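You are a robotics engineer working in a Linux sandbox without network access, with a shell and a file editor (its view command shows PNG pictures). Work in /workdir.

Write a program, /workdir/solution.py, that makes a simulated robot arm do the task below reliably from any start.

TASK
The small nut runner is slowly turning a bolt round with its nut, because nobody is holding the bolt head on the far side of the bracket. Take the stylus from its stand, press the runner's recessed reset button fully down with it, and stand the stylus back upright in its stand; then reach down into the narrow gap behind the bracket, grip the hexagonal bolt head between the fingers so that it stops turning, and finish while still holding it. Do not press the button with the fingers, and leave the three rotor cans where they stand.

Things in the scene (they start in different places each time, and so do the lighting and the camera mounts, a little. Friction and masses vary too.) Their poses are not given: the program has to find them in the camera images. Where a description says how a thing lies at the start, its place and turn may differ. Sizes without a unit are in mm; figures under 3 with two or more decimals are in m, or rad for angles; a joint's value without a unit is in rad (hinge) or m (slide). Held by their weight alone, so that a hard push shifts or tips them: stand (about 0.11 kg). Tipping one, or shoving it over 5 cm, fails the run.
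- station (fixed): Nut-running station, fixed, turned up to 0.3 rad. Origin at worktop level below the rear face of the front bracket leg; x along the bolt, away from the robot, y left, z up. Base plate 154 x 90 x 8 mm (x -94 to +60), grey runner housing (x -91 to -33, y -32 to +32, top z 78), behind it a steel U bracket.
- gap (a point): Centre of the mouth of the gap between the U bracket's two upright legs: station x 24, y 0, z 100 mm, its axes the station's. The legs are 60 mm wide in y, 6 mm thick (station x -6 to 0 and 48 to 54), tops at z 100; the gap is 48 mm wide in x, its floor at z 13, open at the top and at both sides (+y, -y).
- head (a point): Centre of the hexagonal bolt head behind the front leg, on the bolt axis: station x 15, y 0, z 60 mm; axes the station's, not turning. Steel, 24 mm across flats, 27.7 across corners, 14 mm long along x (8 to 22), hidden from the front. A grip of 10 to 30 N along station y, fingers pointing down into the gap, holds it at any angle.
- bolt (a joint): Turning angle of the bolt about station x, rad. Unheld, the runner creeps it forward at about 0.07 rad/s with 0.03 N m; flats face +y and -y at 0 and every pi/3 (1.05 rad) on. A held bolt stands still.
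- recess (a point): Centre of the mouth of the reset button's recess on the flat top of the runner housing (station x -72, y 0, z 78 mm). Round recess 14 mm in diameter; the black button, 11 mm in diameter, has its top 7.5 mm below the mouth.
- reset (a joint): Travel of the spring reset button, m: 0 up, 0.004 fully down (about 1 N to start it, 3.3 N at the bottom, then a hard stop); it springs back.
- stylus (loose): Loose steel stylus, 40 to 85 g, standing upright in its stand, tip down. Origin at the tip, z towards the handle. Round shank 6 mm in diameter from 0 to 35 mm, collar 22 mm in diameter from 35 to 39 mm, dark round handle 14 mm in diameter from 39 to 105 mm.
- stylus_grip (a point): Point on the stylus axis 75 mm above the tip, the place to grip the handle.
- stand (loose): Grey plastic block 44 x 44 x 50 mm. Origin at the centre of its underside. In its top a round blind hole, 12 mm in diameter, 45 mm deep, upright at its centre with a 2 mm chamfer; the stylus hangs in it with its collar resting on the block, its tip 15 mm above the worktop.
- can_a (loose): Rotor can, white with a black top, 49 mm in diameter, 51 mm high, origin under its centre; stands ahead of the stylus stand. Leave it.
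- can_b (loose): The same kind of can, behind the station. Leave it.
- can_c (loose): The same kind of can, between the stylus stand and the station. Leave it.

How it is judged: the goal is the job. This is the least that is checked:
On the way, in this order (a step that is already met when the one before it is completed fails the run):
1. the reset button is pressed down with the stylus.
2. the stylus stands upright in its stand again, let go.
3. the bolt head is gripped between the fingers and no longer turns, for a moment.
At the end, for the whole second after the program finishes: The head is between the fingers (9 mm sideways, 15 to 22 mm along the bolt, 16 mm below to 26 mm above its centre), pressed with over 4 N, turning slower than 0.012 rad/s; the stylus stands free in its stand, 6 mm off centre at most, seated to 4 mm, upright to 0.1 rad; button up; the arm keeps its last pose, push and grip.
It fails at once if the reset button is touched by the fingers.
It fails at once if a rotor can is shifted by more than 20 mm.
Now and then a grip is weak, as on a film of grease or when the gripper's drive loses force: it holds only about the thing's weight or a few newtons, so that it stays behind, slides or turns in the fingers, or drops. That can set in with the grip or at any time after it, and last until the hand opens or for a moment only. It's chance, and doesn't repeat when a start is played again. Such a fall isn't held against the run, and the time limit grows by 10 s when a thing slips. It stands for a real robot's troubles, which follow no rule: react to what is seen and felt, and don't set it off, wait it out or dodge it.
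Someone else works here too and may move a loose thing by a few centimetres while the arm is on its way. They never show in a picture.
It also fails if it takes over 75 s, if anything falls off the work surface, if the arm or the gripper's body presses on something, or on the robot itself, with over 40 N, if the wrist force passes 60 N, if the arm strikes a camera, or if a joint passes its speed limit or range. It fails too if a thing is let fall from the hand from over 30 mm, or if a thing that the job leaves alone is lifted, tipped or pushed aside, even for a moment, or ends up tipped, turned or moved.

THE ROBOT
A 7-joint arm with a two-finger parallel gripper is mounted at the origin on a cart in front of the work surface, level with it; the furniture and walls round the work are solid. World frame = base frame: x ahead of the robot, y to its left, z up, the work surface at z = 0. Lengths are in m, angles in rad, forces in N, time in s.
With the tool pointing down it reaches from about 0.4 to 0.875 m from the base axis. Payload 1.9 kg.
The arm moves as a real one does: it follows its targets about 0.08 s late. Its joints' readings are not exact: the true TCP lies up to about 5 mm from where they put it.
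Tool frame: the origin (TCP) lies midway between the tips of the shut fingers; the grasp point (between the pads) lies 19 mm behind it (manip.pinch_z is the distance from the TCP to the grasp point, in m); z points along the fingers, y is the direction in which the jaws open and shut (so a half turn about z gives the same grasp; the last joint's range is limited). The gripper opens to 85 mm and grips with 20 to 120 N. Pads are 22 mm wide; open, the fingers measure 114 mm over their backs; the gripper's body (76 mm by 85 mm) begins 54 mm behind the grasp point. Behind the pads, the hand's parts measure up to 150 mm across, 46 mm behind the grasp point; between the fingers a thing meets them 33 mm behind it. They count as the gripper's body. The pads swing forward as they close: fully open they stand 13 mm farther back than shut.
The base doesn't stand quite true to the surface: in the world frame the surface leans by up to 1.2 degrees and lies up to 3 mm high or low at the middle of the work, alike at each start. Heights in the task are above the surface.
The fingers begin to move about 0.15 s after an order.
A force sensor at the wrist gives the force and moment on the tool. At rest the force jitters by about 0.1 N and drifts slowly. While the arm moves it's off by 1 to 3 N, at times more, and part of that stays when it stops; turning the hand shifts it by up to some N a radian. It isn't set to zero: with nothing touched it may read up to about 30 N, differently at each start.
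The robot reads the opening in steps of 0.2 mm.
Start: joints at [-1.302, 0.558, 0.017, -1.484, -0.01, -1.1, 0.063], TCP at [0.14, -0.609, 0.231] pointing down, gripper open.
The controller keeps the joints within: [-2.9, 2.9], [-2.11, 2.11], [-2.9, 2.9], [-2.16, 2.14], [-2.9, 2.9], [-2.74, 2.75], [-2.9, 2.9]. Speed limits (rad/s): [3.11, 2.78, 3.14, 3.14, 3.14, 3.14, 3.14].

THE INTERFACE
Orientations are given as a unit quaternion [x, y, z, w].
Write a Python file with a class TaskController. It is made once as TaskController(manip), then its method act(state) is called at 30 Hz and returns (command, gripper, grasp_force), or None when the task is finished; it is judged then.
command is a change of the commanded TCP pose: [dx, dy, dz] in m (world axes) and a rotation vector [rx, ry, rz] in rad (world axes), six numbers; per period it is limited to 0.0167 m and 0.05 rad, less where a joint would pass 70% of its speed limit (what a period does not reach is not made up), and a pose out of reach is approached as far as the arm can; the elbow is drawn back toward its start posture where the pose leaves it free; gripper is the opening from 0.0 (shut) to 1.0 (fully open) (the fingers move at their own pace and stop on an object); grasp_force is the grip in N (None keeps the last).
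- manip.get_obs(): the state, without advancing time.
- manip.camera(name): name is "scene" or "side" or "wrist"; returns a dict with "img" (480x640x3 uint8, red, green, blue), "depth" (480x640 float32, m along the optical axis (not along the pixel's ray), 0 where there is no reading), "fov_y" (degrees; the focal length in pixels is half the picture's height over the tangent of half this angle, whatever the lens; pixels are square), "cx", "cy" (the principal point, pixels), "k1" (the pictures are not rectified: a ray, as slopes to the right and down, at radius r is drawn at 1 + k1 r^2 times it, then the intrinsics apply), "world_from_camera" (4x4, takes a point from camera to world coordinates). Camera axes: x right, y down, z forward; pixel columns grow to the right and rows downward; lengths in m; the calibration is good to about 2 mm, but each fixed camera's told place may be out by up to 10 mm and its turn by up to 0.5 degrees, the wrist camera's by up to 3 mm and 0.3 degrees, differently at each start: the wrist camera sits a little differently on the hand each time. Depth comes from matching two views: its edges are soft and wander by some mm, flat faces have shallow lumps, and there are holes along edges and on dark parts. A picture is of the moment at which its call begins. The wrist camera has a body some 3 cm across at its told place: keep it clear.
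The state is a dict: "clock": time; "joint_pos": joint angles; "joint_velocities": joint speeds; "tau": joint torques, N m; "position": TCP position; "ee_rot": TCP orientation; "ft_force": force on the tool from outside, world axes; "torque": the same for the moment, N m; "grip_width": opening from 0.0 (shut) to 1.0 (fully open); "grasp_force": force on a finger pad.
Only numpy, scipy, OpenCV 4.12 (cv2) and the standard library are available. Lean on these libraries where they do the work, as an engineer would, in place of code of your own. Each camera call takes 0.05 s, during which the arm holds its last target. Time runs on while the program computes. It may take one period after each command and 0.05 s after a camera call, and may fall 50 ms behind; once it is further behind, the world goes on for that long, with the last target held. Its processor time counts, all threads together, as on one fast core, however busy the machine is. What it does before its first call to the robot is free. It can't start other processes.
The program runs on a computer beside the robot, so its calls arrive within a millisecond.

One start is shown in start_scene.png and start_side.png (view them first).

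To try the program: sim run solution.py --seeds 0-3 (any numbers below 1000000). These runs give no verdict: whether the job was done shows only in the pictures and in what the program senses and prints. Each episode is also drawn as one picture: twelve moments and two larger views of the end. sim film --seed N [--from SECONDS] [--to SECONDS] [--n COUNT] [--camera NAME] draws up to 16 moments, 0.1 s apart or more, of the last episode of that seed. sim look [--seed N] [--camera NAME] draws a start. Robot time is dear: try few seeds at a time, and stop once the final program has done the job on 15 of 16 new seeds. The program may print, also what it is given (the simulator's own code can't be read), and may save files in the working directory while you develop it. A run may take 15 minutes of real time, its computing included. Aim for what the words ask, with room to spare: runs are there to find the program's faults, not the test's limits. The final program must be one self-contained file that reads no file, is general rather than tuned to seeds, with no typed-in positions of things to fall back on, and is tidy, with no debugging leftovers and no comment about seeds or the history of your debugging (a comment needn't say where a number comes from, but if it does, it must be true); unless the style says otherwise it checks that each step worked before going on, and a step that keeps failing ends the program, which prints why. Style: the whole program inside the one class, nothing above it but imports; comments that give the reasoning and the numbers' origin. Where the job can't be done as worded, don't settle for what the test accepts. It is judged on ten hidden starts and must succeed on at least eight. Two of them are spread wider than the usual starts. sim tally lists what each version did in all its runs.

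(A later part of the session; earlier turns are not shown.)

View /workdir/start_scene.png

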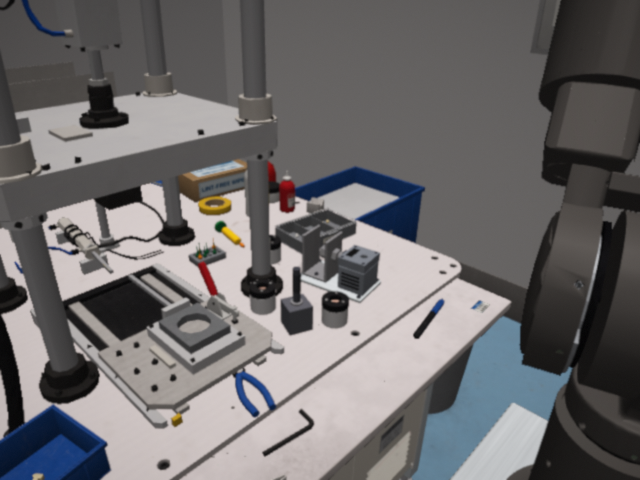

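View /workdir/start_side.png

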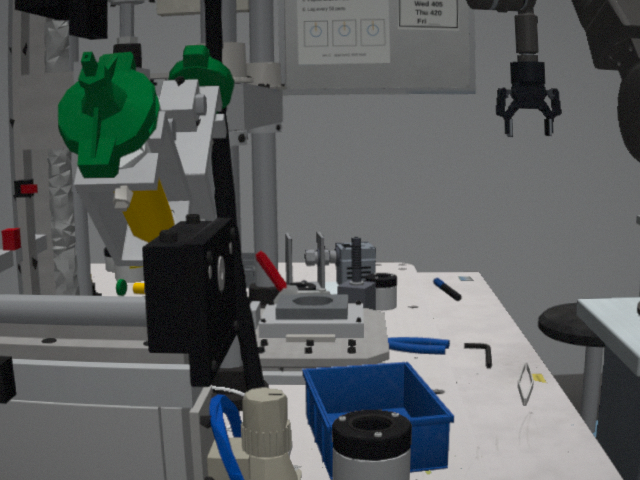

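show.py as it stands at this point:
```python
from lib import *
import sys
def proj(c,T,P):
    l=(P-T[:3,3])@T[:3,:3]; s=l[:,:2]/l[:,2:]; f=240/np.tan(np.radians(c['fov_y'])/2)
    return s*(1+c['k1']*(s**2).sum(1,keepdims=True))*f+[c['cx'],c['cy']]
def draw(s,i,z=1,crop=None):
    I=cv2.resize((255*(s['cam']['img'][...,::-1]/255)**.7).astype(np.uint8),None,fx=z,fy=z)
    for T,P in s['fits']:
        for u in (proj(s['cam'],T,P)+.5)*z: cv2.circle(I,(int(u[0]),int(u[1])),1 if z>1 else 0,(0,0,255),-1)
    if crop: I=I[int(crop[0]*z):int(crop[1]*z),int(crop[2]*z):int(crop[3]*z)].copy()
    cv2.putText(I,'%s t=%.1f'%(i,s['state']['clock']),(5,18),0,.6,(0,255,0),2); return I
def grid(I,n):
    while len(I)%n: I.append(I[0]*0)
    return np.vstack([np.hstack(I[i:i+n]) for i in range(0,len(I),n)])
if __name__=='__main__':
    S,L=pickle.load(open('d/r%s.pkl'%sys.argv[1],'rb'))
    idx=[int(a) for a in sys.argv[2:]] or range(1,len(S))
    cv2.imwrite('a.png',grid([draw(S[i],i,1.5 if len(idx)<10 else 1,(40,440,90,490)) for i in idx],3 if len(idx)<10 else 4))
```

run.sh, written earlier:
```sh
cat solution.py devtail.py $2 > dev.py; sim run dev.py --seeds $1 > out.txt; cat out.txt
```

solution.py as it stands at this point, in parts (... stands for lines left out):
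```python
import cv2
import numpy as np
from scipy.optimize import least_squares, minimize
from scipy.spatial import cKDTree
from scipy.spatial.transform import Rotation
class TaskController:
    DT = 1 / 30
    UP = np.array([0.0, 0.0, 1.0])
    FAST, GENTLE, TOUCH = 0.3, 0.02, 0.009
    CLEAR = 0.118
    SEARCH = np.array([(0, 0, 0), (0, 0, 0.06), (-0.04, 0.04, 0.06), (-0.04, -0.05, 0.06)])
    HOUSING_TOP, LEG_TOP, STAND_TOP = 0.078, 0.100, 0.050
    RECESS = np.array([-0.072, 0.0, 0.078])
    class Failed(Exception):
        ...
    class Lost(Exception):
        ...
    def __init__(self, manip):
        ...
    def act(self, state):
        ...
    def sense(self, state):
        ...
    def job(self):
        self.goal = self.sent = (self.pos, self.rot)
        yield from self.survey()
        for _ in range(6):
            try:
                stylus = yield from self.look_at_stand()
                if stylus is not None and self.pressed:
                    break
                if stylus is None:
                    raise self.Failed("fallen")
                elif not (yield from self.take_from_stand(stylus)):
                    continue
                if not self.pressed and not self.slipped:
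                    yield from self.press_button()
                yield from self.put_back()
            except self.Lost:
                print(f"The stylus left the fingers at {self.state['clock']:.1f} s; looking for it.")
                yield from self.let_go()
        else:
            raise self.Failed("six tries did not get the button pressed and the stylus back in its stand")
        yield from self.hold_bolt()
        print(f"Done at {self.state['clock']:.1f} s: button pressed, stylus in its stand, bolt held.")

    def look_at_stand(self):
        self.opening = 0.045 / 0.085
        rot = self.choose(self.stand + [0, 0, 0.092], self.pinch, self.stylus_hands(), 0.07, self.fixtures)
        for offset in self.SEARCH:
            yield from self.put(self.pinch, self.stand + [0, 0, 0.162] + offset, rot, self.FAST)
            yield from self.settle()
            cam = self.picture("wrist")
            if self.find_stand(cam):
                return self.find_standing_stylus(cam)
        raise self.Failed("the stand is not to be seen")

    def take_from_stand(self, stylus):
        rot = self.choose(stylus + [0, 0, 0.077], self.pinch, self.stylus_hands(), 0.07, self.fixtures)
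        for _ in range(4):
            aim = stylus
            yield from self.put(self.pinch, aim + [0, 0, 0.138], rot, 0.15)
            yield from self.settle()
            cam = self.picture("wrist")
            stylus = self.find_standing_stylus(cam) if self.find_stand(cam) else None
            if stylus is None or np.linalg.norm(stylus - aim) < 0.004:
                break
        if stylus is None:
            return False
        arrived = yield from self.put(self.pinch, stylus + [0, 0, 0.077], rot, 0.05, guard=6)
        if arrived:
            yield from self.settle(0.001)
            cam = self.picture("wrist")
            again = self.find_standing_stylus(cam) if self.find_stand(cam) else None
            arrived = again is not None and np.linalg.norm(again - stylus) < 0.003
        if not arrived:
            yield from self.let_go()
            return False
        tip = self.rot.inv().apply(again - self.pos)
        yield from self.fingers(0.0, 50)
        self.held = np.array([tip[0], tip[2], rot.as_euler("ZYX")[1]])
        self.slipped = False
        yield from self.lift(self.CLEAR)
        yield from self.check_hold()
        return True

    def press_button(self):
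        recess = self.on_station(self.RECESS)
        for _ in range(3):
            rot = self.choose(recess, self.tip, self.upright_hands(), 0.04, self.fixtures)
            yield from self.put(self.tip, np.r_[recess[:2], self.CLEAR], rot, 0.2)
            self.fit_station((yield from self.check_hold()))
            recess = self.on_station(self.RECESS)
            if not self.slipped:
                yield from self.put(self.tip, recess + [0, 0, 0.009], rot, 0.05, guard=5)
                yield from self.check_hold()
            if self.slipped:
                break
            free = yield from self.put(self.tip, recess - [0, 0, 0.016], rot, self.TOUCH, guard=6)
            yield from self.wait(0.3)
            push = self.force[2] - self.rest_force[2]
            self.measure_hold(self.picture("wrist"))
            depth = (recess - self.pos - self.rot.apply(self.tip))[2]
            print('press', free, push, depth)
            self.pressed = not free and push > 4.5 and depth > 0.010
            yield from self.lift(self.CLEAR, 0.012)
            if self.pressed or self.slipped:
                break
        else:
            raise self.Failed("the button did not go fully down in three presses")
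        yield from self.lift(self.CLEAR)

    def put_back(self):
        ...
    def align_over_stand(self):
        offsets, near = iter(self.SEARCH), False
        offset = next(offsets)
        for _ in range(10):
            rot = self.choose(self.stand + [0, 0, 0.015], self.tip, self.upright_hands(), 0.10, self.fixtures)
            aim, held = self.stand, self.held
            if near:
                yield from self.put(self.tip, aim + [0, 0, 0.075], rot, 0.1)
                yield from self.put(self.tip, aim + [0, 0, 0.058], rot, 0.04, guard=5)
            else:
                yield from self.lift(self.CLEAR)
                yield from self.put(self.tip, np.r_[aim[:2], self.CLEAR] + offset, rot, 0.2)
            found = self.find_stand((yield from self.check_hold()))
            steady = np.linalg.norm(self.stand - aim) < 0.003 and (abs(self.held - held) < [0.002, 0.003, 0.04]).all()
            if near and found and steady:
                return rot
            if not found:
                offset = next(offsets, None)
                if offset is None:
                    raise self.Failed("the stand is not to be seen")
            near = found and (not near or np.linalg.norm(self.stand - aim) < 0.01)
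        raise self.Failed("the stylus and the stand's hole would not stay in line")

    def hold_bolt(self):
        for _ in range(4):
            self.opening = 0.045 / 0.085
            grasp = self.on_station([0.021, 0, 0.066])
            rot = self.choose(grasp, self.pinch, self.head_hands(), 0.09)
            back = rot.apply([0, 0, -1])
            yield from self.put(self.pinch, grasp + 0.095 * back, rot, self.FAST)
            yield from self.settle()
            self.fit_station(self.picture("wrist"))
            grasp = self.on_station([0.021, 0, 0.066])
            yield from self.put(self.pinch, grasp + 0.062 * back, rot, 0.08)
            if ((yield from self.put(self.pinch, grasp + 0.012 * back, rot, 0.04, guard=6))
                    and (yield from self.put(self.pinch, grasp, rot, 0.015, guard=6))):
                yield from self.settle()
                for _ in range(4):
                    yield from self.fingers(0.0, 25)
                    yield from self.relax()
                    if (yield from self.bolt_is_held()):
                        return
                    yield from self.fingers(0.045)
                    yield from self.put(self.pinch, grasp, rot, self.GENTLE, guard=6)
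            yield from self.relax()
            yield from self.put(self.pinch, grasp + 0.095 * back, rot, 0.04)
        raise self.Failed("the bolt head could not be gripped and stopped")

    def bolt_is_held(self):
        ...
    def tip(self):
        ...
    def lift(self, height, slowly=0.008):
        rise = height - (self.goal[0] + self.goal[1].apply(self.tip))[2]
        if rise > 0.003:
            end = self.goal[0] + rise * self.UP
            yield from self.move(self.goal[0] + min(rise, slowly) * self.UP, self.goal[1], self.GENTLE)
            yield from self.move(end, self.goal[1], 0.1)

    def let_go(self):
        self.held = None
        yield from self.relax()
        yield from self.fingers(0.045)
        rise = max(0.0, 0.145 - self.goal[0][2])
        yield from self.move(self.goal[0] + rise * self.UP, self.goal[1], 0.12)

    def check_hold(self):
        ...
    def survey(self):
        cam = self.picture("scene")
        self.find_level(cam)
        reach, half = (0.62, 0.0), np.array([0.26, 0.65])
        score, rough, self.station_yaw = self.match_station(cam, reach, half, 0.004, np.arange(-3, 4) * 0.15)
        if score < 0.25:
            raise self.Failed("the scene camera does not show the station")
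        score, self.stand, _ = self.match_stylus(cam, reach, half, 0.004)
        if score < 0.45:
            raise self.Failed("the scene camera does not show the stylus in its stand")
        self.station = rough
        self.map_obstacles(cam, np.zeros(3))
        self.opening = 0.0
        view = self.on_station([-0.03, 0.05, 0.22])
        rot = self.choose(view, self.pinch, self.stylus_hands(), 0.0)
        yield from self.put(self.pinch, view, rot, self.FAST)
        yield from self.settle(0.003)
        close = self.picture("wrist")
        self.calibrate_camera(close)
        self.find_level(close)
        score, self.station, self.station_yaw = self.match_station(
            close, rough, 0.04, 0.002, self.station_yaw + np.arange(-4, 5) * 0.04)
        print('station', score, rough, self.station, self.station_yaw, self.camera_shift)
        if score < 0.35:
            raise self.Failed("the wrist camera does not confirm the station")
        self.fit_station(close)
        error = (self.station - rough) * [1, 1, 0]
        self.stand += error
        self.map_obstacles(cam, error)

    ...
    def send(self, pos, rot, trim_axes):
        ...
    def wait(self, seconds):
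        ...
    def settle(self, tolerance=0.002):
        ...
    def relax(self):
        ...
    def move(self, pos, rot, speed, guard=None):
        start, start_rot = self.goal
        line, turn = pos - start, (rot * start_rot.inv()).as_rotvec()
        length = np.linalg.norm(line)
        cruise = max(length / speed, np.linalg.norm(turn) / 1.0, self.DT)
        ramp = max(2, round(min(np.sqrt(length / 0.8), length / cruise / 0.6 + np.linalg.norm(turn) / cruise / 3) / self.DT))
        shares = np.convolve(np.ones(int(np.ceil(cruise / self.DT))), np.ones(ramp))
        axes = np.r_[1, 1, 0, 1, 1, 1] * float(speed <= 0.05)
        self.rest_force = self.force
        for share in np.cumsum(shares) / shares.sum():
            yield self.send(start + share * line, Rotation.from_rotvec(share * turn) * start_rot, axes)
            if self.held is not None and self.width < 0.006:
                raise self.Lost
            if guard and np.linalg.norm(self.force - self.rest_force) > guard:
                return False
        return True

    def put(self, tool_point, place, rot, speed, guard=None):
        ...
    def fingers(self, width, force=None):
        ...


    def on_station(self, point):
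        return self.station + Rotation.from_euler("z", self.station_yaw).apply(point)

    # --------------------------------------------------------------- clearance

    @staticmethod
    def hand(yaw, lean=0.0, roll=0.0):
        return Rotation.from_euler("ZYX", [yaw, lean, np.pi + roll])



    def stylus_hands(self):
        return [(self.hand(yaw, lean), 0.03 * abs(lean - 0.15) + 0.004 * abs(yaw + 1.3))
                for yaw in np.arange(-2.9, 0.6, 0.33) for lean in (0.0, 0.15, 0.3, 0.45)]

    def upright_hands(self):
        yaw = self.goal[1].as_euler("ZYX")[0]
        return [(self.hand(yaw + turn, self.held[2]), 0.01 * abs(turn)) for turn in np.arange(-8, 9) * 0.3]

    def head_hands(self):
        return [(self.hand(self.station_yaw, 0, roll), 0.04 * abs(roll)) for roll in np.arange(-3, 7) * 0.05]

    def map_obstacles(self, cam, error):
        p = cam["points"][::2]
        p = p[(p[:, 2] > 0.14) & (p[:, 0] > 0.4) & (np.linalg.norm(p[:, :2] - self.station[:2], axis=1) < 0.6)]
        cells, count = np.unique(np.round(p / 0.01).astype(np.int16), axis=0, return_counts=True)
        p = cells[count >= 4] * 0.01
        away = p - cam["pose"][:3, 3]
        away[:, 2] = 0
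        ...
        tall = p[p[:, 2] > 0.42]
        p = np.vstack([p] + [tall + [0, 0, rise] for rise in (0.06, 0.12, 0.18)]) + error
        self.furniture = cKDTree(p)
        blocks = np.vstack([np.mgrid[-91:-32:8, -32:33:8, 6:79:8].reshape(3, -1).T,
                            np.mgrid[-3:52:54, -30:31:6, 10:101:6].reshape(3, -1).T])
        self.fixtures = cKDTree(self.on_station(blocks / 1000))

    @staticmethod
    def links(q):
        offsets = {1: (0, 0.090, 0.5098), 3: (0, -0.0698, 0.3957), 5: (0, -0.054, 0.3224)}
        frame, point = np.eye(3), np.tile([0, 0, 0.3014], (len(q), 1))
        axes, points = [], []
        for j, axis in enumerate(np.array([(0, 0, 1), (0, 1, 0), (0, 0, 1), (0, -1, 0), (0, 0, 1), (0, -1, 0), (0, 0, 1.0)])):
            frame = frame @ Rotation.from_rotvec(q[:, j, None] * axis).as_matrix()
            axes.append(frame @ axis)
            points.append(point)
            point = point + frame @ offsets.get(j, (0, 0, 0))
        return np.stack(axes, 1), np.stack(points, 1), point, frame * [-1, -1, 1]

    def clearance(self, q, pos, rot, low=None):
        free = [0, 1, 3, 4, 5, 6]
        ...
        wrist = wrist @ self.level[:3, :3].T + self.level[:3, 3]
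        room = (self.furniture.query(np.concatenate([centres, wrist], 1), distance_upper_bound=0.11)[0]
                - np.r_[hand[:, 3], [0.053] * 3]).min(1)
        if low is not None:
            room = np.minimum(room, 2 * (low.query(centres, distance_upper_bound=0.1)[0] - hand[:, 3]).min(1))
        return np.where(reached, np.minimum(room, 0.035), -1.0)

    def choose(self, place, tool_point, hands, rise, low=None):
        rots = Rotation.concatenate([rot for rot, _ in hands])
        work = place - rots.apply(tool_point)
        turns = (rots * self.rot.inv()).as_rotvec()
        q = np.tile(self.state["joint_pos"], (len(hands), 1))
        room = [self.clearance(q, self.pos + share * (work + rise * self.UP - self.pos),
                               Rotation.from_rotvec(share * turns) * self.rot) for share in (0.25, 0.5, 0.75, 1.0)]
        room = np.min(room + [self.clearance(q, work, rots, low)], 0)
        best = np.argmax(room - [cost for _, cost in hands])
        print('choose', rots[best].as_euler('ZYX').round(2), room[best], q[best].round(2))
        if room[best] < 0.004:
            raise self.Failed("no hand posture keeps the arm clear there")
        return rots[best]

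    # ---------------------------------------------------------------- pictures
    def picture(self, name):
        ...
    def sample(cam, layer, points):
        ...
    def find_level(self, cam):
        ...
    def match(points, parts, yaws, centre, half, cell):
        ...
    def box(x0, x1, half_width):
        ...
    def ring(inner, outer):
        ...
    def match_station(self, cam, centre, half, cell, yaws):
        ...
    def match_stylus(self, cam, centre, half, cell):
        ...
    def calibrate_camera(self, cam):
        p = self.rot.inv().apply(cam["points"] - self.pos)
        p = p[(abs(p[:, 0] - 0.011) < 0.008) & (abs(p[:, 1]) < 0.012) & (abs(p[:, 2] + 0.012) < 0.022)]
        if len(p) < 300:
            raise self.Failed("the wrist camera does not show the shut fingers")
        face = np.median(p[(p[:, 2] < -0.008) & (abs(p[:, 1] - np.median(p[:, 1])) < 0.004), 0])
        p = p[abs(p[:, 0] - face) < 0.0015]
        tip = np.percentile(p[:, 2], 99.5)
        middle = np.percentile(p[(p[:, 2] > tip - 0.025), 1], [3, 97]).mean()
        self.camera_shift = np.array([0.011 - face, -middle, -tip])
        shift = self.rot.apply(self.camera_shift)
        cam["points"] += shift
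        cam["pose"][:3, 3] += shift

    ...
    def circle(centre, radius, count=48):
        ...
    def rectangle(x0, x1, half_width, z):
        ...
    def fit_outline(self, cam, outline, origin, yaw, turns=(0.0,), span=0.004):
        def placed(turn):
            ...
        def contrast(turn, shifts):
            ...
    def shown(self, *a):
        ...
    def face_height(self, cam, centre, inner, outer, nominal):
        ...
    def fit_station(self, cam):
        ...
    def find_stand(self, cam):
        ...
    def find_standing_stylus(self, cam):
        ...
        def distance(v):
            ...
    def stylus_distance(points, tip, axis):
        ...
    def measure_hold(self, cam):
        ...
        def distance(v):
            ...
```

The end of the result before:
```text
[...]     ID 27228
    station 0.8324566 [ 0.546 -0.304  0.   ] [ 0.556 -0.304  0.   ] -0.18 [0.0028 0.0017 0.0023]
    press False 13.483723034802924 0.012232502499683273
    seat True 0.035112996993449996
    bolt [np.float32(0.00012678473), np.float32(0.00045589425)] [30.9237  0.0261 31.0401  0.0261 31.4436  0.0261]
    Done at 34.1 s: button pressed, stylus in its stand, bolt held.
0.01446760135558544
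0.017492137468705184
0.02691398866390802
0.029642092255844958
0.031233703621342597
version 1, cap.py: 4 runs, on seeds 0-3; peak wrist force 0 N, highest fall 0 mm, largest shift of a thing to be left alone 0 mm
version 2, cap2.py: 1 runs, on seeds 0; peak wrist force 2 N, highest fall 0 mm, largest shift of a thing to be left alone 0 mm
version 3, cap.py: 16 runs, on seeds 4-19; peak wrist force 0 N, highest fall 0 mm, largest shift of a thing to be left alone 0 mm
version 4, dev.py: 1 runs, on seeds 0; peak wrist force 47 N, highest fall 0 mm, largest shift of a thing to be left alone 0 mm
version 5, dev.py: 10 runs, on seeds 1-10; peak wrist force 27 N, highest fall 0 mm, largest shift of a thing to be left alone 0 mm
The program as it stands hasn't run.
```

```bash
cd /workdir; grep -E "^seed.*ran|^    stand " out.txt | awk '{print $1,$2,$4,$5}' | paste -sd' ' | sed 's/seed/\nseed/g; s/stand [0-9.]* //g'
cat > drop1.py <<'E'

_B2=TaskController
class TaskController(_B2):
    def act(s,st):
        r=_B2.act(s,st)
        if r is None: return r
        if s.held is not None and not hasattr(s,'_t'):
            s._t=st['clock']+[2.6,3.0,3.6,4.6][int(s._id)%4]
        if hasattr(s,'_t') and s._t<st['clock']<s._t+.35: return r[0],.25,r[2]
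        return r
    def job(s):
        s.goal=s.sent=(s.pos,s.rot)
        yield from s.survey()
        try:
            st=yield from s.look_at_stand()
            yield from s.take_from_stand(st)
            yield from s.press_button()
        except s.Lost:
            print('lost',s.pos); s.held=None
        rot=s.hand(-1.3); p=np.r_[min(s.pos[0],.5),s.pos[1],.25]
        yield from s.move(p,rot,.3); yield from s.wait(1); s.picture('wrist'); s.picture('scene')
        yield from s.move(p+[0,.1,0],rot,.3); yield from s.settle(); c=s.picture('wrist')
        P=c['points']; best=None
        for y in np.arange(-.3,-.05,.01):
            k=np.hypot(P[:,0]-.45,P[:,1]-y)<.055
            if k.sum()>3000 and P[k,2].max()<.005: best=y; h=np.median(P[k,2])
        if best is not None:
            yield from s.move(np.r_[.45,best,.15],rot,.3)
            yield from s.move(np.r_[.45,best,.012],rot,.1); yield from s.settle()
            yield from s.move(np.r_[.45,best,-.008],rot,.007,guard=2); print('touch',s.pos[2]-h,s.camera_shift)
E
sh run.sh 1-4 drop1.py | grep -E "^seed|peaks|ID|lost|touch|Err|Stop"
```

```text

seed 3: (37.48 s, 0.5148 -0.0684 0.5143 -0.0681 0.514 -0.0684 0.5147 -0.068 0.5143 -0.0683 0.5145 -0.0681 
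seed 4: (35.62 s, 0.4979 -0.1315 0.4979 -0.1314 0.4972 -0.1316 0.498 -0.1315 0.4977 -0.1315 0.4979 -0.1314 
seed 5: (36.14 s, 0.5123 -0.1625 0.5123 -0.1625 0.5119 -0.1627 0.5098 -0.1611 0.5098 -0.1611 0.5099 -0.161 
seed 6: (36.21 s, 0.471 -0.0437 0.4702 -0.0432 0.4699 -0.0436 0.4706 -0.0431 0.4702 -0.0434 0.4704 -0.0432 
seed 7: (35.58 s, 0.4891 -0.1303 0.4893 -0.1302 0.489 -0.1307 0.4896 -0.1302 0.4892 -0.1303 0.4893 -0.1302 
seed 8: (34.68 s, 0.4617 -0.1481 0.4615 -0.1481 0.4613 -0.1483 0.4615 -0.1481 0.4615 -0.1481 0.4614 -0.1481 
seed 9: (35.23 s, 0.5504 -0.1166 0.5505 -0.1166 0.5503 -0.1167 0.5495 -0.1162 0.5495 -0.1162 0.5496 -0.116 
seed 10: (35.53 s, 0.506 -0.09 0.5056 -0.0896 0.5052 -0.0896 0.5059 -0.0894 0.5054 -0.0897 0.5056 -0.0895
seed 1: ran (15.98 s, 0.32 s of it while the program computed)
  peaks (forces smoothed over 0.04 s; joint_speed as a share of its limit): {'wrist_N': 4.47, 'joint_speed': 0.2}
    ID 12542
seed 2: ran (19.09 s, 0.24 s of it while the program computed)
  peaks (forces smoothed over 0.04 s; joint_speed as a share of its limit): {'wrist_N': 18.12, 'joint_speed': 0.21}
    ID 3160
    lost [ 0.4929 -0.2047  0.1747]
    touch 0.004259852240548931 [ 0.0032 -0.0008  0.0047]
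seed 3: ran (16.12 s, 0.3 s of it while the program computed)
  peaks (forces smoothed over 0.04 s; joint_speed as a share of its limit): {'wrist_N': 3.59, 'joint_speed': 0.23}
    ID 38702
    lost [ 0.4739 -0.3835  0.174 ]
seed 4: ran (17.3 s, 0.37 s of it while the program computed)
  peaks (forces smoothed over 0.04 s; joint_speed as a share of its limit): {'wrist_N': 3.85, 'joint_speed': 0.22}
    ID 95894
seed 1 drawn, picture: /workdir/pics/film_36_1.png
seed 2 drawn, picture: /workdir/pics/film_36_2.png
seed 3 drawn, picture: /workdir/pics/film_36_3.png
seed 4 drawn, picture: /workdir/pics/film_36_4.png
```

```bash
cd /workdir; sed -n 1,30p out.txt; python3 -c "
from show import *
I=[]
for k in (12542,3160,38702,95894):
    S,L=pickle.load(open('d/r%d.pkl'%k,'rb')); I+=[draw(s,k) for s in S[-3:]]
cv2.imwrite('a.png',grid(I,3))"
```

View /workdir/a.png

```text
seed 1: ran (15.98 s, 0.32 s of it while the program computed)
  peaks (forces smoothed over 0.04 s; joint_speed as a share of its limit): {'wrist_N': 4.47, 'joint_speed': 0.2}
  printed:
    ID 12542
      [pic 0 t=0.0]
    choose [-1.25  0.15  3.14] 0.035 [-0.47  0.58  0.02 -1.55  0.12 -1.13  0.73]
      [pic 1 t=3.0]
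    station 0.94095075 [ 0.562 -0.292  0.   ] [ 0.566 -0.296  0.   ] 0.3 [0.0019 0.0017 0.0058]
    fit station [ 0.5667 -0.2981  0.0001] 0.2716641803840878 0.6369507312774658
    choose [-1.25  0.15  3.14] 0.035 [-0.41  0.61  0.12 -1.91  0.1  -0.72  0.86]
      [pic 2 t=4.2]
    stand 0.69356054 [ 0.4669 -0.1442 -0.0001] 1.4008373946742543 0.6879346370697021
    standing [-0.0004  0.0001  0.0002 -0.0013 -0.0002] [-0.0005  0.0001] 0.9392265193370166
    choose [-1.25  0.15  3.14] 0.035 [-0.36  0.6   0.07 -1.93  0.14 -0.71  0.83]
      [pic 3 t=4.7]
    stand 0.6924796 [ 0.4669 -0.1442 -0.    ] 1.394162827759497 0.6991402506828308
    standing [ 0.     -0.0001 -0.     -0.0039  0.003 ] [-0.0003  0.0001] 0.9401709401709402
      [pic 4 t=6.3]
    stand 0.65487003 [ 0.4665 -0.1444 -0.0004] 1.4001061625889464 0.7403432130813599
    standing [-0.0003  0.0004 -0.      0.004  -0.0014] [-0.      0.0003] 0.956369982547993
      [pic 5 t=9.2]
    held [0.0122 0.0581 0.1491] 0.9796437659033079 0.012745023419203746 48.63098323345184
    choose [-1.25  0.15  3.14] 0.035 [-0.57  0.67  0.   -1.56  0.12 -1.03  0.62]
      [pic 6 t=11.2]
    held [0.0187 0.1066 0.147 ] 0.966321243523316 0.009019555035128805 48.792917132377625
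    SLIP
    fit station [ 0.5655 -0.2973  0.0001] 0.28199312755581313 0.6726314425468445
      [pic 7 t=13.5]
      [pic 8 t=13.6]
      [pic 9 t=14.6]
```

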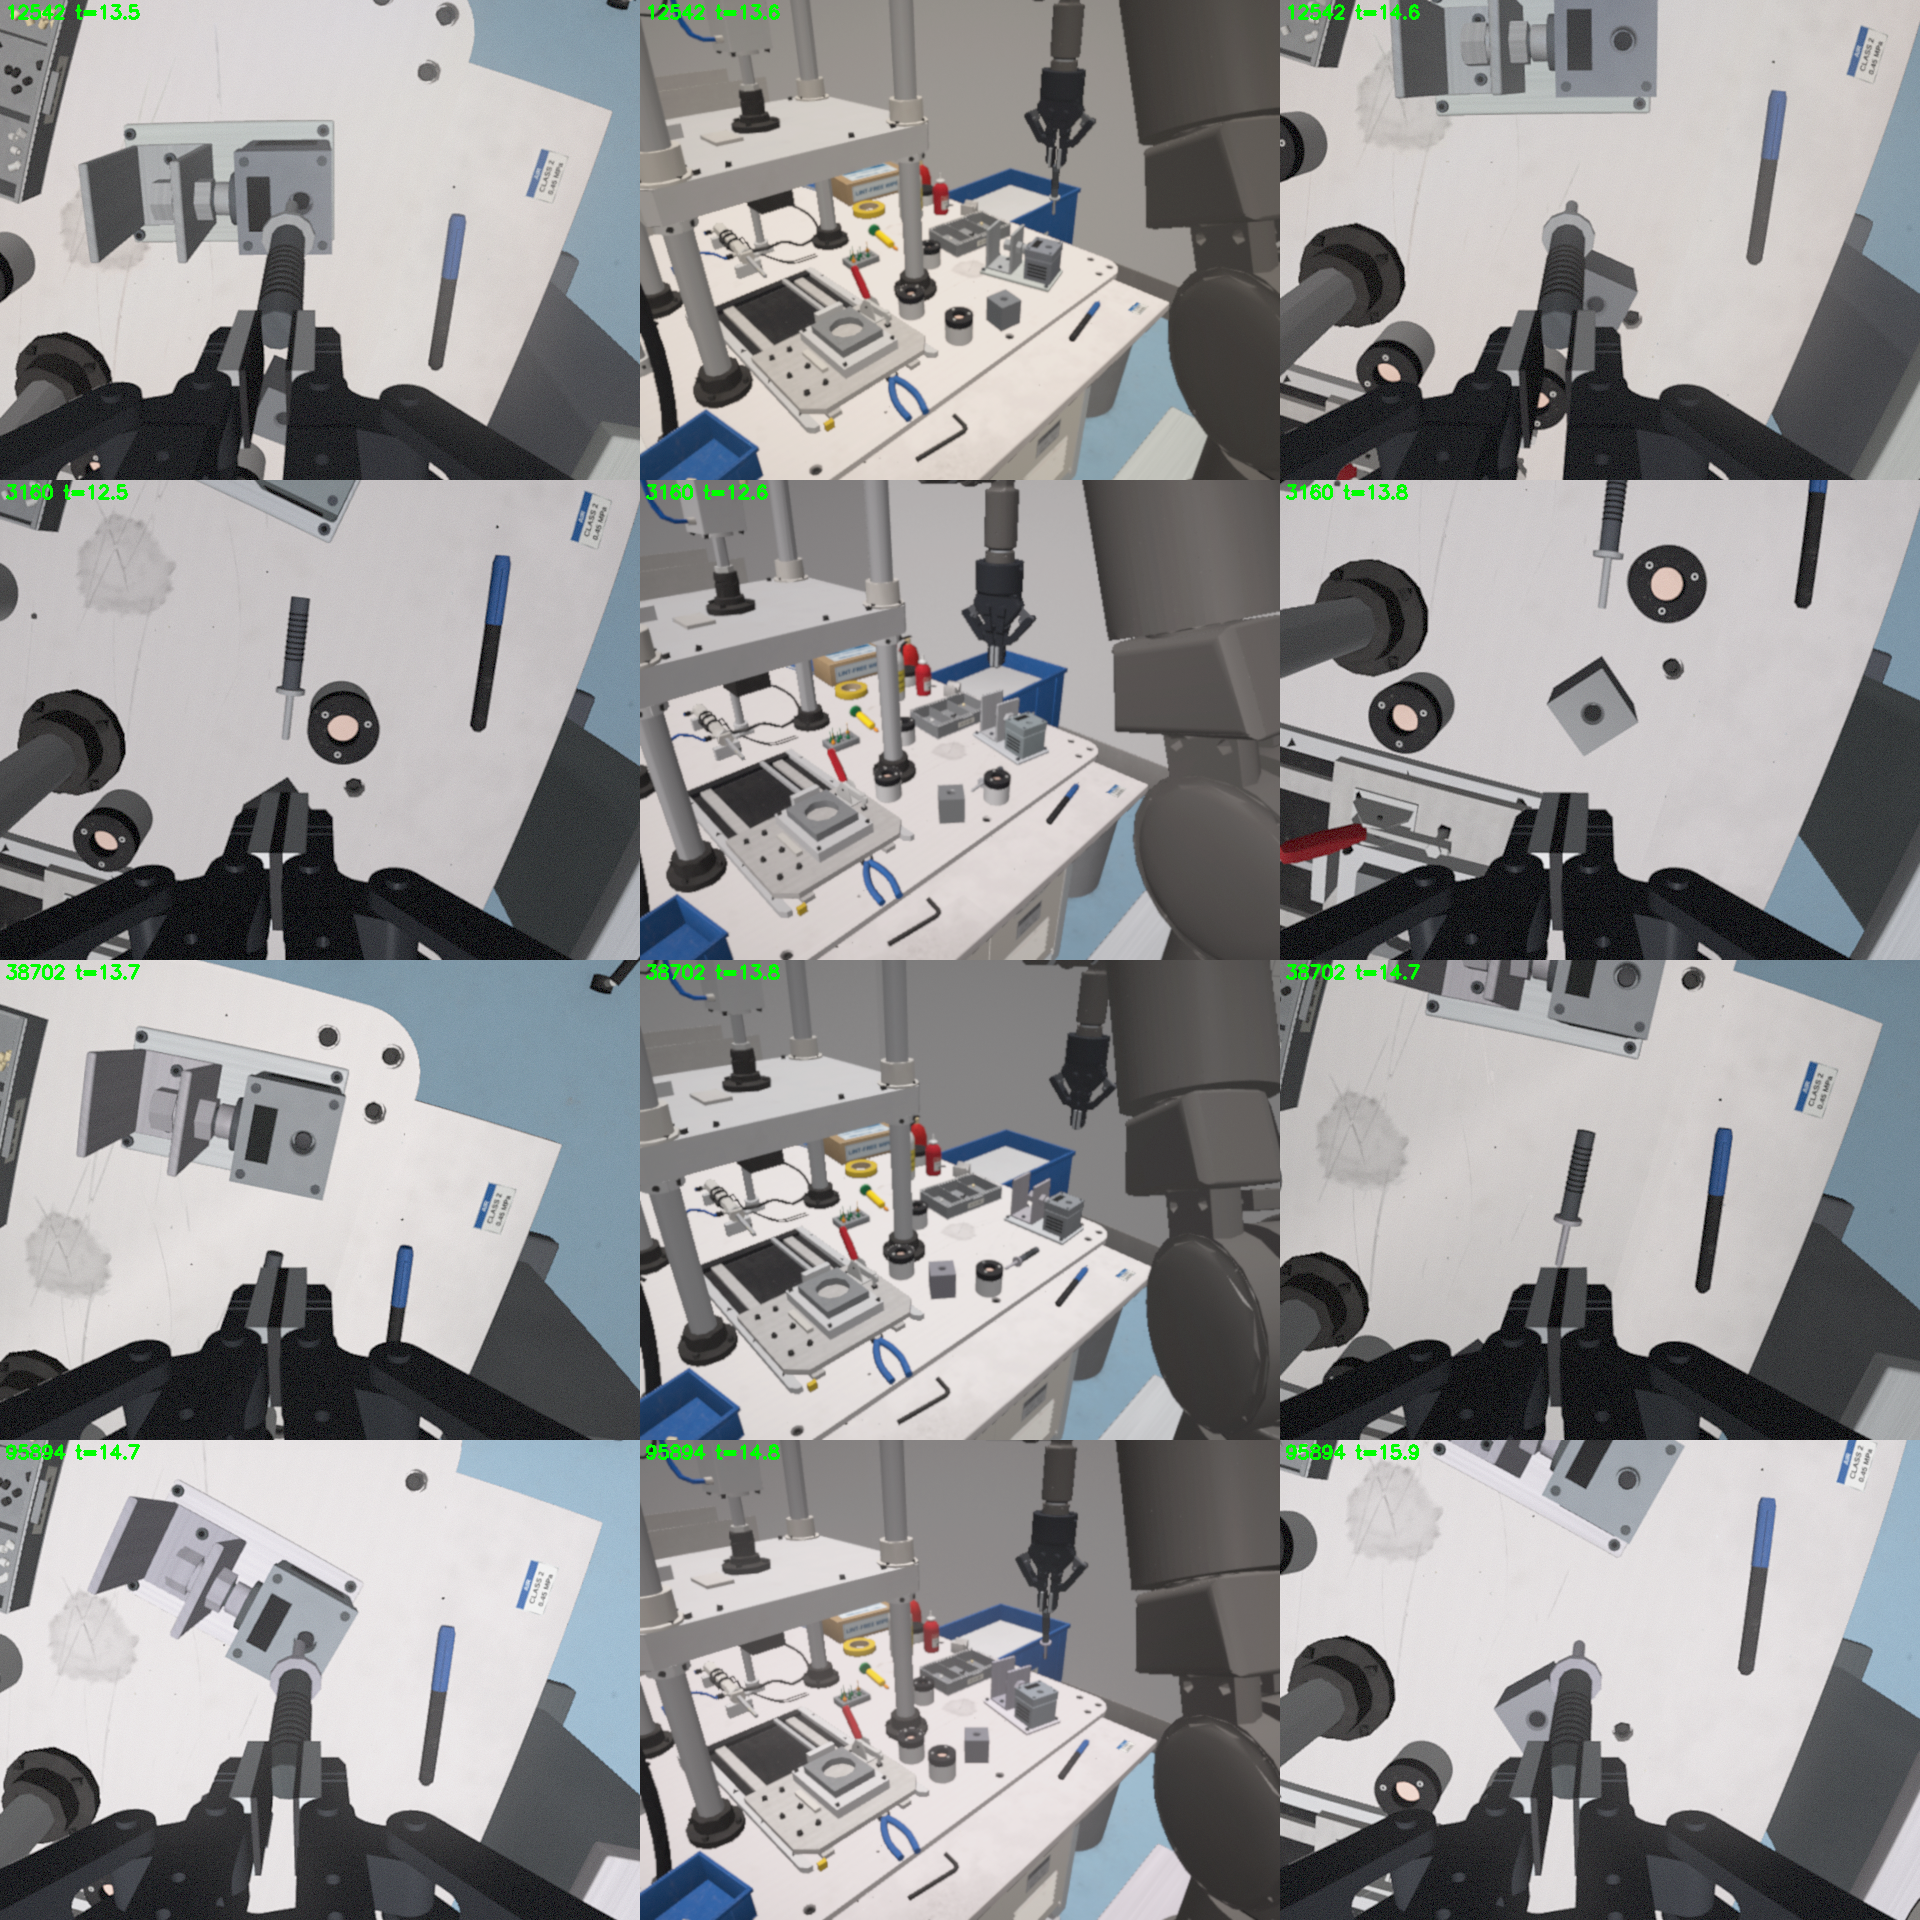

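```bash
cd /workdir; python3 - <<'E'
import re
s=open('solution.py').read()
def rep(name,new):
    global s
    m=re.search(r'(    @staticmethod\n)?    def %s\(.*?(?=\n    (def |@static|@prop|# ---)|\Z)'%name,s,re.S)
    s=s[:m.start()]+new.strip('\n')+'\n'+s[m.end():]
s=s.replace("-middle, -tip])","-middle, -0.004 - tip])")
s=s.replace('''raise self.Failed("fallen")''','''yield from self.pick_up_fallen()''')
s=s.replace('''left the fingers at {self.state['clock']:.1f} s; looking for it.")
''','''left the fingers at {self.state['clock']:.1f} s; looking for it.")
                self.last_seen = self.pos
''')
s=s.replace("        self.stand += error\n","        self.last_seen = self.stand = self.stand + error\n")
s=s.replace('''        line, turn = pos - start, (rot * start_rot.inv()).as_rotvec()
''','''        line, turn = pos - start, self.angles(rot) - self.angles(start_rot)
''').replace("np.linalg.norm(turn) / 1.0","np.linalg.norm(turn) / 1.15").replace("Rotation.from_rotvec(share * turn) * start_rot, axes","self.hand(*(self.angles(start_rot) + share * turn)), axes")
rep('hand','''
    @staticmethod
    def hand(yaw, lean=0.0, roll=0.0):
        return Rotation.from_euler("ZYX", np.stack(np.broadcast_arrays(yaw, lean, np.pi + roll), -1))

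    @staticmethod
    def angles(rot):
        return (rot * Rotation.from_euler("x", np.pi)).as_euler("ZYX")
''')
s=s.replace('rot.as_euler("ZYX")[1]','self.angles(rot)[1]')
rep('stylus_hands','''
    def stylus_hands(self):
        yaw, lean = (a.ravel() for a in np.meshgrid(np.arange(-2.9, 0.6, 0.33), [0.0, 0.15, 0.3, 0.45]))
        return self.hand(yaw, lean), 0.03 * abs(lean - 0.15) + 0.004 * abs(yaw + 1.3)
''')
rep('upright_hands','''
    def upright_hands(self):
        now = self.angles(self.goal[1])[0]
        yaw = np.r_[now, np.arange(-3.0, 2.6, 0.25)]
        return self.hand(yaw, self.held[2]), 0.008 * abs(yaw - now)
''')
rep('head_hands','''
    def head_hands(self):
        roll = np.arange(-3, 8) * 0.05
        return self.hand(self.station_yaw, 0.0, roll), 0.04 * abs(roll)
''')
rep('clearance','''
    def solve(self, q, pos, rot):
        free = [0, 1, 3, 4, 5, 6]
        to_world = Rotation.from_matrix(self.level[:3, :3]).inv()
        pos, rot, q = to_world.apply(pos - self.level[:3, 3]), to_world * rot, q.copy()
        for _ in range(5):
            axes, points, tcp, frame = self.links(q)
            error = np.c_[pos - tcp, (rot * Rotation.from_matrix(frame).inv()).as_rotvec()]
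            jac = np.concatenate([np.cross(axes, tcp[:, None] - points), axes], 2)[:, free]
            q[:, free] += np.linalg.solve(jac @ jac.transpose(0, 2, 1) + 1e-4 * np.eye(6), jac @ error[..., None])[..., 0]
        limits = np.array([2.9, 2.11, 2.9, 2.14, 2.9, 2.74, 2.9]) - 0.06
        reached = (np.linalg.norm(error, axis=1) < 0.005) & (abs(q) < limits).all(1)
        wrist = points[:, None, 5] + axes[:, None, 5] * np.array([0.054, 0.01, -0.04])[:, None]
        return q, reached, wrist @ self.level[:3, :3].T + self.level[:3, 3]

    def hand_room(self, tree, pos, rot, width):
        half = width * 500
        finger = [(5, half + 4, -6, 7), (-5, half + 4, -6, 7), (0, half + 6, -22, 12), (0, half + 9, -42, 16), (0, 42 + half / 4, -68, 22)]
        balls = np.array(finger + [(x, -y, z, r) for x, y, z, r in finger]
                         + [(20, 0, -90, 26), (-20, 0, -90, 26), (0, 0, -110, 46), (0, 0, -145, 46), (72, 11, -142, 24),
                            (0, 0, -190, 32), (0, 0, -230, 32), (0, 0, -270, 32)]) / 1000
        centres = pos[:, None] + np.einsum("nij,kj->nki", rot.as_matrix(), balls[:, :3])
        return (tree.query(centres, distance_upper_bound=0.09)[0] - balls[:, 3]).min(1)

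    def room(self, work, rots, rise, low, width=0.045):
        start, end = self.angles(self.goal[1]), self.angles(rots)
        above = work + rise * self.UP
        path = [(self.pos + share * (above - self.pos), self.hand(*(start + share * (end - start)).T))
                for share in (0.2, 0.4, 0.6, 0.8, 1.0)] + [(work, rots)]
        q, room = np.tile(self.state["joint_pos"], (len(work), 1)), np.full(len(work), 0.035)
        for pos, rot in path:
            q, reached, wrist = self.solve(q, pos, rot)
            wrist_room = self.furniture.query(wrist, distance_upper_bound=0.09)[0].min(1) - 0.053
            room = np.where(reached, np.min([room, wrist_room, self.hand_room(self.furniture, pos, rot, width)], 0), -1.0)
        if low is not None:
            for height in np.arange(0, rise + 0.001, 0.015):
                room = np.minimum(room, 3 * self.hand_room(low, work + height * self.UP, rots, width))
        return room
''')
rep('choose','''
    def choose(self, place, tool_point, hands, rise, low=None):
        rots, cost = hands
        room = self.room(place - rots.apply(tool_point), rots, rise, low)
        best = np.argmax(np.where(room > 0.004, room - cost, -1.0))
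        print('choose', self.angles(rots[best]).round(2), room[best])
        if room[best] <= 0.004:
            raise self.Failed("no hand posture keeps the arm clear there")
        return rots[best]
''')
s=s.replace('''    @property
    def tip''','''    def pick_up_fallen(self):
        for _ in range(3):
            tip, axis, points = yield from self.search_stylus()
            points = points[self.stylus_distance(points, tip, axis) > 0.009]
            clutter = cKDTree(np.vstack([self.thinned(points[points[:, 2] > 0.009], 0.003), self.fixtures.data]))
            yaw, slope = np.arctan2(-axis[1], -axis[0]), np.arccos(axis[2])
            grips = [(along, yaw, max(min(tilt - slope, 0.3), -0.9)) for along in (0.068, 0.056, 0.082) for tilt in (0.75, 0.88, 0.4)]
            grips += [(along, (yaw + flip + np.pi) % (2 * np.pi) - np.pi, 0.0)
                      for along in (0.068, 0.056, 0.082, 0.096) for flip in (0, np.pi)]
            along, yaws, leans = np.array(grips).T
            rots = self.hand(yaws, leans)
            places = tip + along[:, None] * axis
            work = places - rots.apply(self.low_grip(leans, places[:, 2] if slope > 1.2 else 1.0))
            down = rots.inv().apply(-axis)
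            tilts = np.arctan2(down[:, 0], down[:, 2])
            usable = (tilts > -0.2) & (tilts < 0.95)
            room = self.room(work, rots, 0.12, clutter, 0.03)
            best = np.argmax(np.where(room > 0.004, np.minimum(room, 0.02) + usable - 0.0003 * np.arange(len(room)), -1.0))
            print('fallen', tip, axis, room.round(3), best, tilts[best])
            if room[best] <= 0.004:
                raise self.Failed("the fallen stylus lies where the fingers do not fit")
            work, rot = work[best], rots[best]
            self.opening = 0.03 / 0.085
            yield from self.move(work + 0.12 * self.UP, rot, self.FAST)
            yield from self.move(work + 0.04 * self.UP, rot, 0.12)
            if not ((yield from self.move(work + 0.008 * self.UP, rot, 0.04, guard=6))):
                yield from self.let_go()
                continue
            if not (yield from self.move(work, rot, self.TOUCH, guard=3)):
                yield from self.move(self.pos + 0.002 * self.UP, rot, self.GENTLE)
            held = self.rot.inv().apply(tip - self.pos)
            yield from self.fingers(0.0, 70)
            self.held = np.array([held[0], held[2], tilts[best]])
            yield from self.lift(max(0.14, tip[2] + 0.04))
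            yield from self.check_hold()
            self.slipped = False
            if usable[best]:
                return
            yield from self.lay_down(points, clutter)
        raise self.Failed("the fallen stylus could not be picked up")

    def low_grip(self, lean, height=0.009):
        slant = np.sin(abs(lean))
        x = -0.006 * slant
        depth = np.minimum(height - 0.002, 0.0065 + 0.009 * (height > 0.1))
        return np.stack(np.broadcast_arrays(x, 0.0, ((x + 0.011) * slant - depth) / np.cos(lean)), -1)

    def lay_down(self, points, clutter):
        bench = cKDTree(self.thinned(points[abs(points[:, 2]) < 0.004], 0.004))
        spots = self.thinned(bench.data, 0.03) * [1, 1, 0]
        spots = spots[clutter.query(spots + 0.015 * self.UP)[0] > 0.04]
        spots = spots[np.argsort(np.linalg.norm(spots - self.pos, axis=1))[:40]]
        spots, yaws = np.repeat(spots, 6, 0), np.tile([-2.2, -1.6, -1.0, 0.6, 1.2, 1.8], len(spots))
        ahead = np.c_[np.cos(yaws), np.sin(yaws), 0 * yaws]
        bed = spots[:, None] + np.arange(-0.05, 0.08, 0.01)[:, None] * ahead[:, None]
        free = (bench.query(bed)[0] < 0.006).all(1) & (clutter.query(bed + 0.015 * self.UP)[0] > 0.025).all(1)
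        if not free.any():
            raise self.Failed("there is no free patch of bench to turn the stylus on")
        spots, yaws = spots[free] + 0.012 * self.UP, yaws[free]
        x, z, tilt = self.held
        middle = np.array([x - 0.068 * np.sin(tilt), 0, z - 0.068 * np.cos(tilt)])
        flat = self.hand(yaws if tilt > 0 else yaws % (2 * np.pi) - np.pi, tilt - np.sign(tilt) * np.pi / 2)
        slanted = self.hand(yaws, -0.88)
        room = np.minimum(self.room(spots - flat.apply(middle), flat, 0.12, clutter, 0.03),
                          self.room(spots - slanted.apply(self.low_grip(-0.88)), slanted, 0.12, clutter, 0.03))
        turn = abs(self.angles(flat)[:, 0] - self.angles(self.rot)[0]) + abs(yaws + 1.3)
        best = np.argmax(np.where(room > 0.004, room - 0.002 * turn, -1.0))
        print('lay', len(room), spots[best], yaws[best], room[best])
        if room[best] <= 0.004:
            raise self.Failed("there is no patch of bench from which the stylus could be taken aslant")
        spot, rot = spots[best], flat[best]
        yield from self.put(middle, spot + 0.12 * self.UP, rot, 0.2)
        yield from self.put(middle, spot + 0.03 * self.UP, rot, 0.12)
        yield from self.put(middle, spot + 0.005 * self.UP, rot, 0.04, guard=5)
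        yield from self.put(middle, spot - 0.003 * self.UP, rot, self.TOUCH, guard=2)
        self.last_seen = spot
        yield from self.let_go(0.03)

    def search_stylus(self):
        recess = self.on_station(self.RECESS)
        places = [self.last_seen, (self.stand + recess) / 2, recess - [0, 0.06, 0], self.stand + [0, 0.05, 0],
                  self.on_station([0.03, 0.05, 0])]
        self.opening = 0.0
        seen, found = [], None
        for _ in range(8):
            if found is None and not places:
                break
            place = np.r_[(places.pop(0) if found is None else found[0] + 0.06 * found[1])[:2], 0.25 if found is None else 0.21]
            rot = self.choose(place, self.pinch, self.stylus_hands(), 0.0)
            yield from self.put(self.pinch, place, rot, self.FAST)
            yield from self.settle(0.004)
            cam = self.picture("wrist")
            seen.append(cam["points"][cam["points"][:, 2] < 0.18][::2])
            before, found = found, self.find_fallen_stylus(cam)
            if found is not None and before is not None and np.linalg.norm(found[0] - before[0]) < 0.005:
                return *found, np.vstack(seen)
        raise self.Failed("the stylus is neither in its stand nor to be seen on the bench")

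    @staticmethod
    def thinned(points, cell):
        index = np.round(points / cell).astype(np.int64)
        return points[np.unique(index @ [1 << 32, 1 << 16, 1], return_index=True)[1]]

    def find_fallen_stylus(self, cam):
        p, shade = cam["points"], cam["point_shade"]
        bench = np.median(shade[abs(p[:, 2]) < 0.004])
        dark = self.thinned(p[(shade < 0.45 * bench) & (p[:, 2] > 0.006) & (p[:, 2] < 0.18)], 0.002)
        eye = cam["pose"][:3, 3]
        tips, axes = [], []
        for group in cKDTree(dark).query_ball_point(self.thinned(dark, 0.008), 0.02):
            if len(group) > 40:
                centre = dark[group].mean(0)
                spread, directions = np.linalg.eigh(np.cov(dark[group].T))
                if spread[2] > 2 * spread[1]:
                    centre += 0.005 * (centre - eye) / np.linalg.norm(centre - eye)
                    for axis in (directions[:, 2], -directions[:, 2]):
                        tips += [centre - along * axis for along in np.arange(0.052, 0.094, 0.003)]
                        axes += [axis] * (len(tips) - len(axes))
        if not tips:
            return None

        def likeness(tip, axis):
            facing = eye - tip - ((eye - tip) * axis).sum(1, keepdims=True) * axis
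            facing /= np.linalg.norm(facing, axis=1, keepdims=True)
            frame = np.stack([axis, facing, np.cross(axis, facing)], 1)

            def probe(along, lift, sides):
                points = tip[:, None] + np.array([(a, lift, b) for a in along for b in sides]) / 1000 @ frame
                seen, expected = self.sample(cam, "depth", points)
                return np.where(seen > 0, seen - expected, 0.0), self.sample(cam, "shade", points)[0] < 0.45 * bench

            behind, is_dark = probe(range(43, 104, 4), 6, (-3, 0, 3))
            score = ((abs(behind) < 0.003) & is_dark).mean(1)
            behind, is_dark = probe(range(6, 28, 3), 3, (0,))
            score *= (abs(behind) < 0.008).mean(1)
            behind, is_dark = probe((37,), 8, (-7, -4, 4, 7))
            score *= 0.5 + 0.5 * ((abs(behind) < 0.008) & ~is_dark).mean(1)
            for along, lift, sides in ((range(6, 24, 3), 8, (0,)), ((110, 114), 7, (-3, 3)), (range(48, 104, 6), 4, (-13, 13))):
                score *= 0.3 + 0.7 * (abs(probe(along, lift, sides)[0]) > 0.003).mean(1)
            return score

        tips, axes = np.array(tips), np.array(axes)
        best = likeness(tips, axes).argmax()
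        near = p[(self.stylus_distance(p, tips[best], axes[best]) < 0.004) & (shade < 0.45 * bench)]
        near = near[::len(near) // 400 + 1]
        fit = least_squares(lambda v: np.r_[self.stylus_distance(near, v[:3], v[3:]), np.linalg.norm(v[3:]) - 1,
                                            (v[:3] - tips[best]) @ axes[best]],
                            np.r_[tips[best], axes[best]], loss="cauchy", f_scale=0.001, x_scale=[1, 1, 1, 15, 15, 15], max_nfev=20)
        tip, axis = fit.x[:3], fit.x[3:] / np.linalg.norm(fit.x[3:])
        slides = tip + np.arange(-6, 7)[:, None] * 0.001 * axis
        scores = likeness(slides, np.tile(axis, (13, 1)))
        print('loose', len(tips), scores.max().round(2), slides[scores.argmax()], axis)
        return (slides[scores > scores.max() - 0.02].mean(0), axis) if scores.max() > 0.45 else None

    @property
    def tip''')
s=s.replace("def let_go(self):","def let_go(self, width=0.045):").replace("        yield from self.fingers(0.045)\n        rise =","        yield from self.fingers(width)\n        rise =")
open('solution.py','w').write(s)
E
cat > off.py <<'E'
from show import *
import time,glob
from solution import TaskController as T
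np.set_printoptions(precision=4,suppress=True,linewidth=170)
class M:
    pinch_z=.0187
    def camera(s,n): return dict(s.s['cam'])
    def get_obs(s): return s.s['state']
m=M(); t=T(m)
def load(s):
    m.s=s; t.level=s['level']; t.camera_shift=s['shift']
    for k,v in s['attrs'].items(): setattr(t,k,v if v.ndim else float(v))
    return t.picture(s['name'])
def rd(k): return pickle.load(open('d/r%s.pkl'%k,'rb'))
E
python3 -c "
from off import *
for k in (3160,38702):
    S,L=rd(k)
    for i in (1,2,5,-3,-1):
        c=load(S[i]); t0=time.process_time(); print(k,i,t.find_fallen_stylus(c) is not None,time.process_time()-t0)
for k in (19264,43429,22931,1466,42958,27228):
    S,L=rd(k); c=load(S[5]); p=t.rot.inv().apply(c['points']-t.pos); p=p[(abs(p[:,1])<.015)&(p[:,2]>.003)&(p[:,2]<.016)&(abs(p[:,0]-.008)<.012)]
    A=np.c_[p[:,0]-p[:,2]*np.tan(.15),p[:,1]]
    from scipy.optimize import least_squares
    f=least_squares(lambda v:np.linalg.norm(A-v,axis=1)-.007,[.003,0],loss='cauchy',f_scale=.0005)
    print(k,f.x,S[2]['attrs']['stand']-S[3]['attrs']['stand'])
"
```

```text
loose 14028 0.04 [ 0.3795 -0.3551  0.0115] [-0.1798  0.9836 -0.0159]
3160 1 False 0.6540727849999999
loose 13944 0.25 [ 0.5863 -0.0679  0.0019] [ 0.6341 -0.7605  0.1399]
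3160 2 False 0.5991157749999998
loose 11844 0.26 [0.6084 0.0585 0.0511] [-0.9827  0.1241 -0.1375]
3160 5 False 0.581054075
loose 12096 0.92 [ 0.4927 -0.1509  0.0149] [ 0.1559 -0.9848 -0.0768]
3160 -3 True 0.5715930459999998
loose 17696 0.76 [ 0.4936 -0.1492  0.0136] [ 0.1548 -0.9864 -0.055 ]
3160 -1 True 0.6681438670000004
loose 10024 0.02 [ 0.6201 -0.0082  0.0018] [-0.3503 -0.7015  0.6206]
38702 1 False 0.5145195840000003
loose 13776 0.08 [ 0.7255 -0.1516  0.0033] [-0.956   0.2822  0.0802]
38702 2 False 0.6187842870000004
loose 13888 0.26 [ 0.6372 -0.1554  0.0104] [-0.2352  0.9717 -0.0206]
38702 5 False 0.6172508270000003
loose 10276 0.14 [ 0.7366 -0.1016  0.0148] [-0.9302 -0.3607 -0.0678]
38702 -3 False 0.5205704329999996
loose 9968 0.8 [ 0.4676 -0.1888  0.0132] [ 0.0738 -0.9957 -0.0564]
38702 -1 True 0.5245397149999995
19264 [0.0026 0.0003] [-0.0013 -0.0016  0.    ]
43429 [ 0.0025 -0.    ] [ 0.0008 -0.0084 -0.001 ]
22931 [ 0.0033 -0.0001] [ 0.0103 -0.0131  0.0003]
1466 [0.0034 0.0004] [ 0.0069 -0.0097 -0.0002]
42958 [0.0026 0.0003] [ 0.0038 -0.0095  0.0005]
27228 [0.003  0.0005] [ 0.0013 -0.0005 -0.0005]
```

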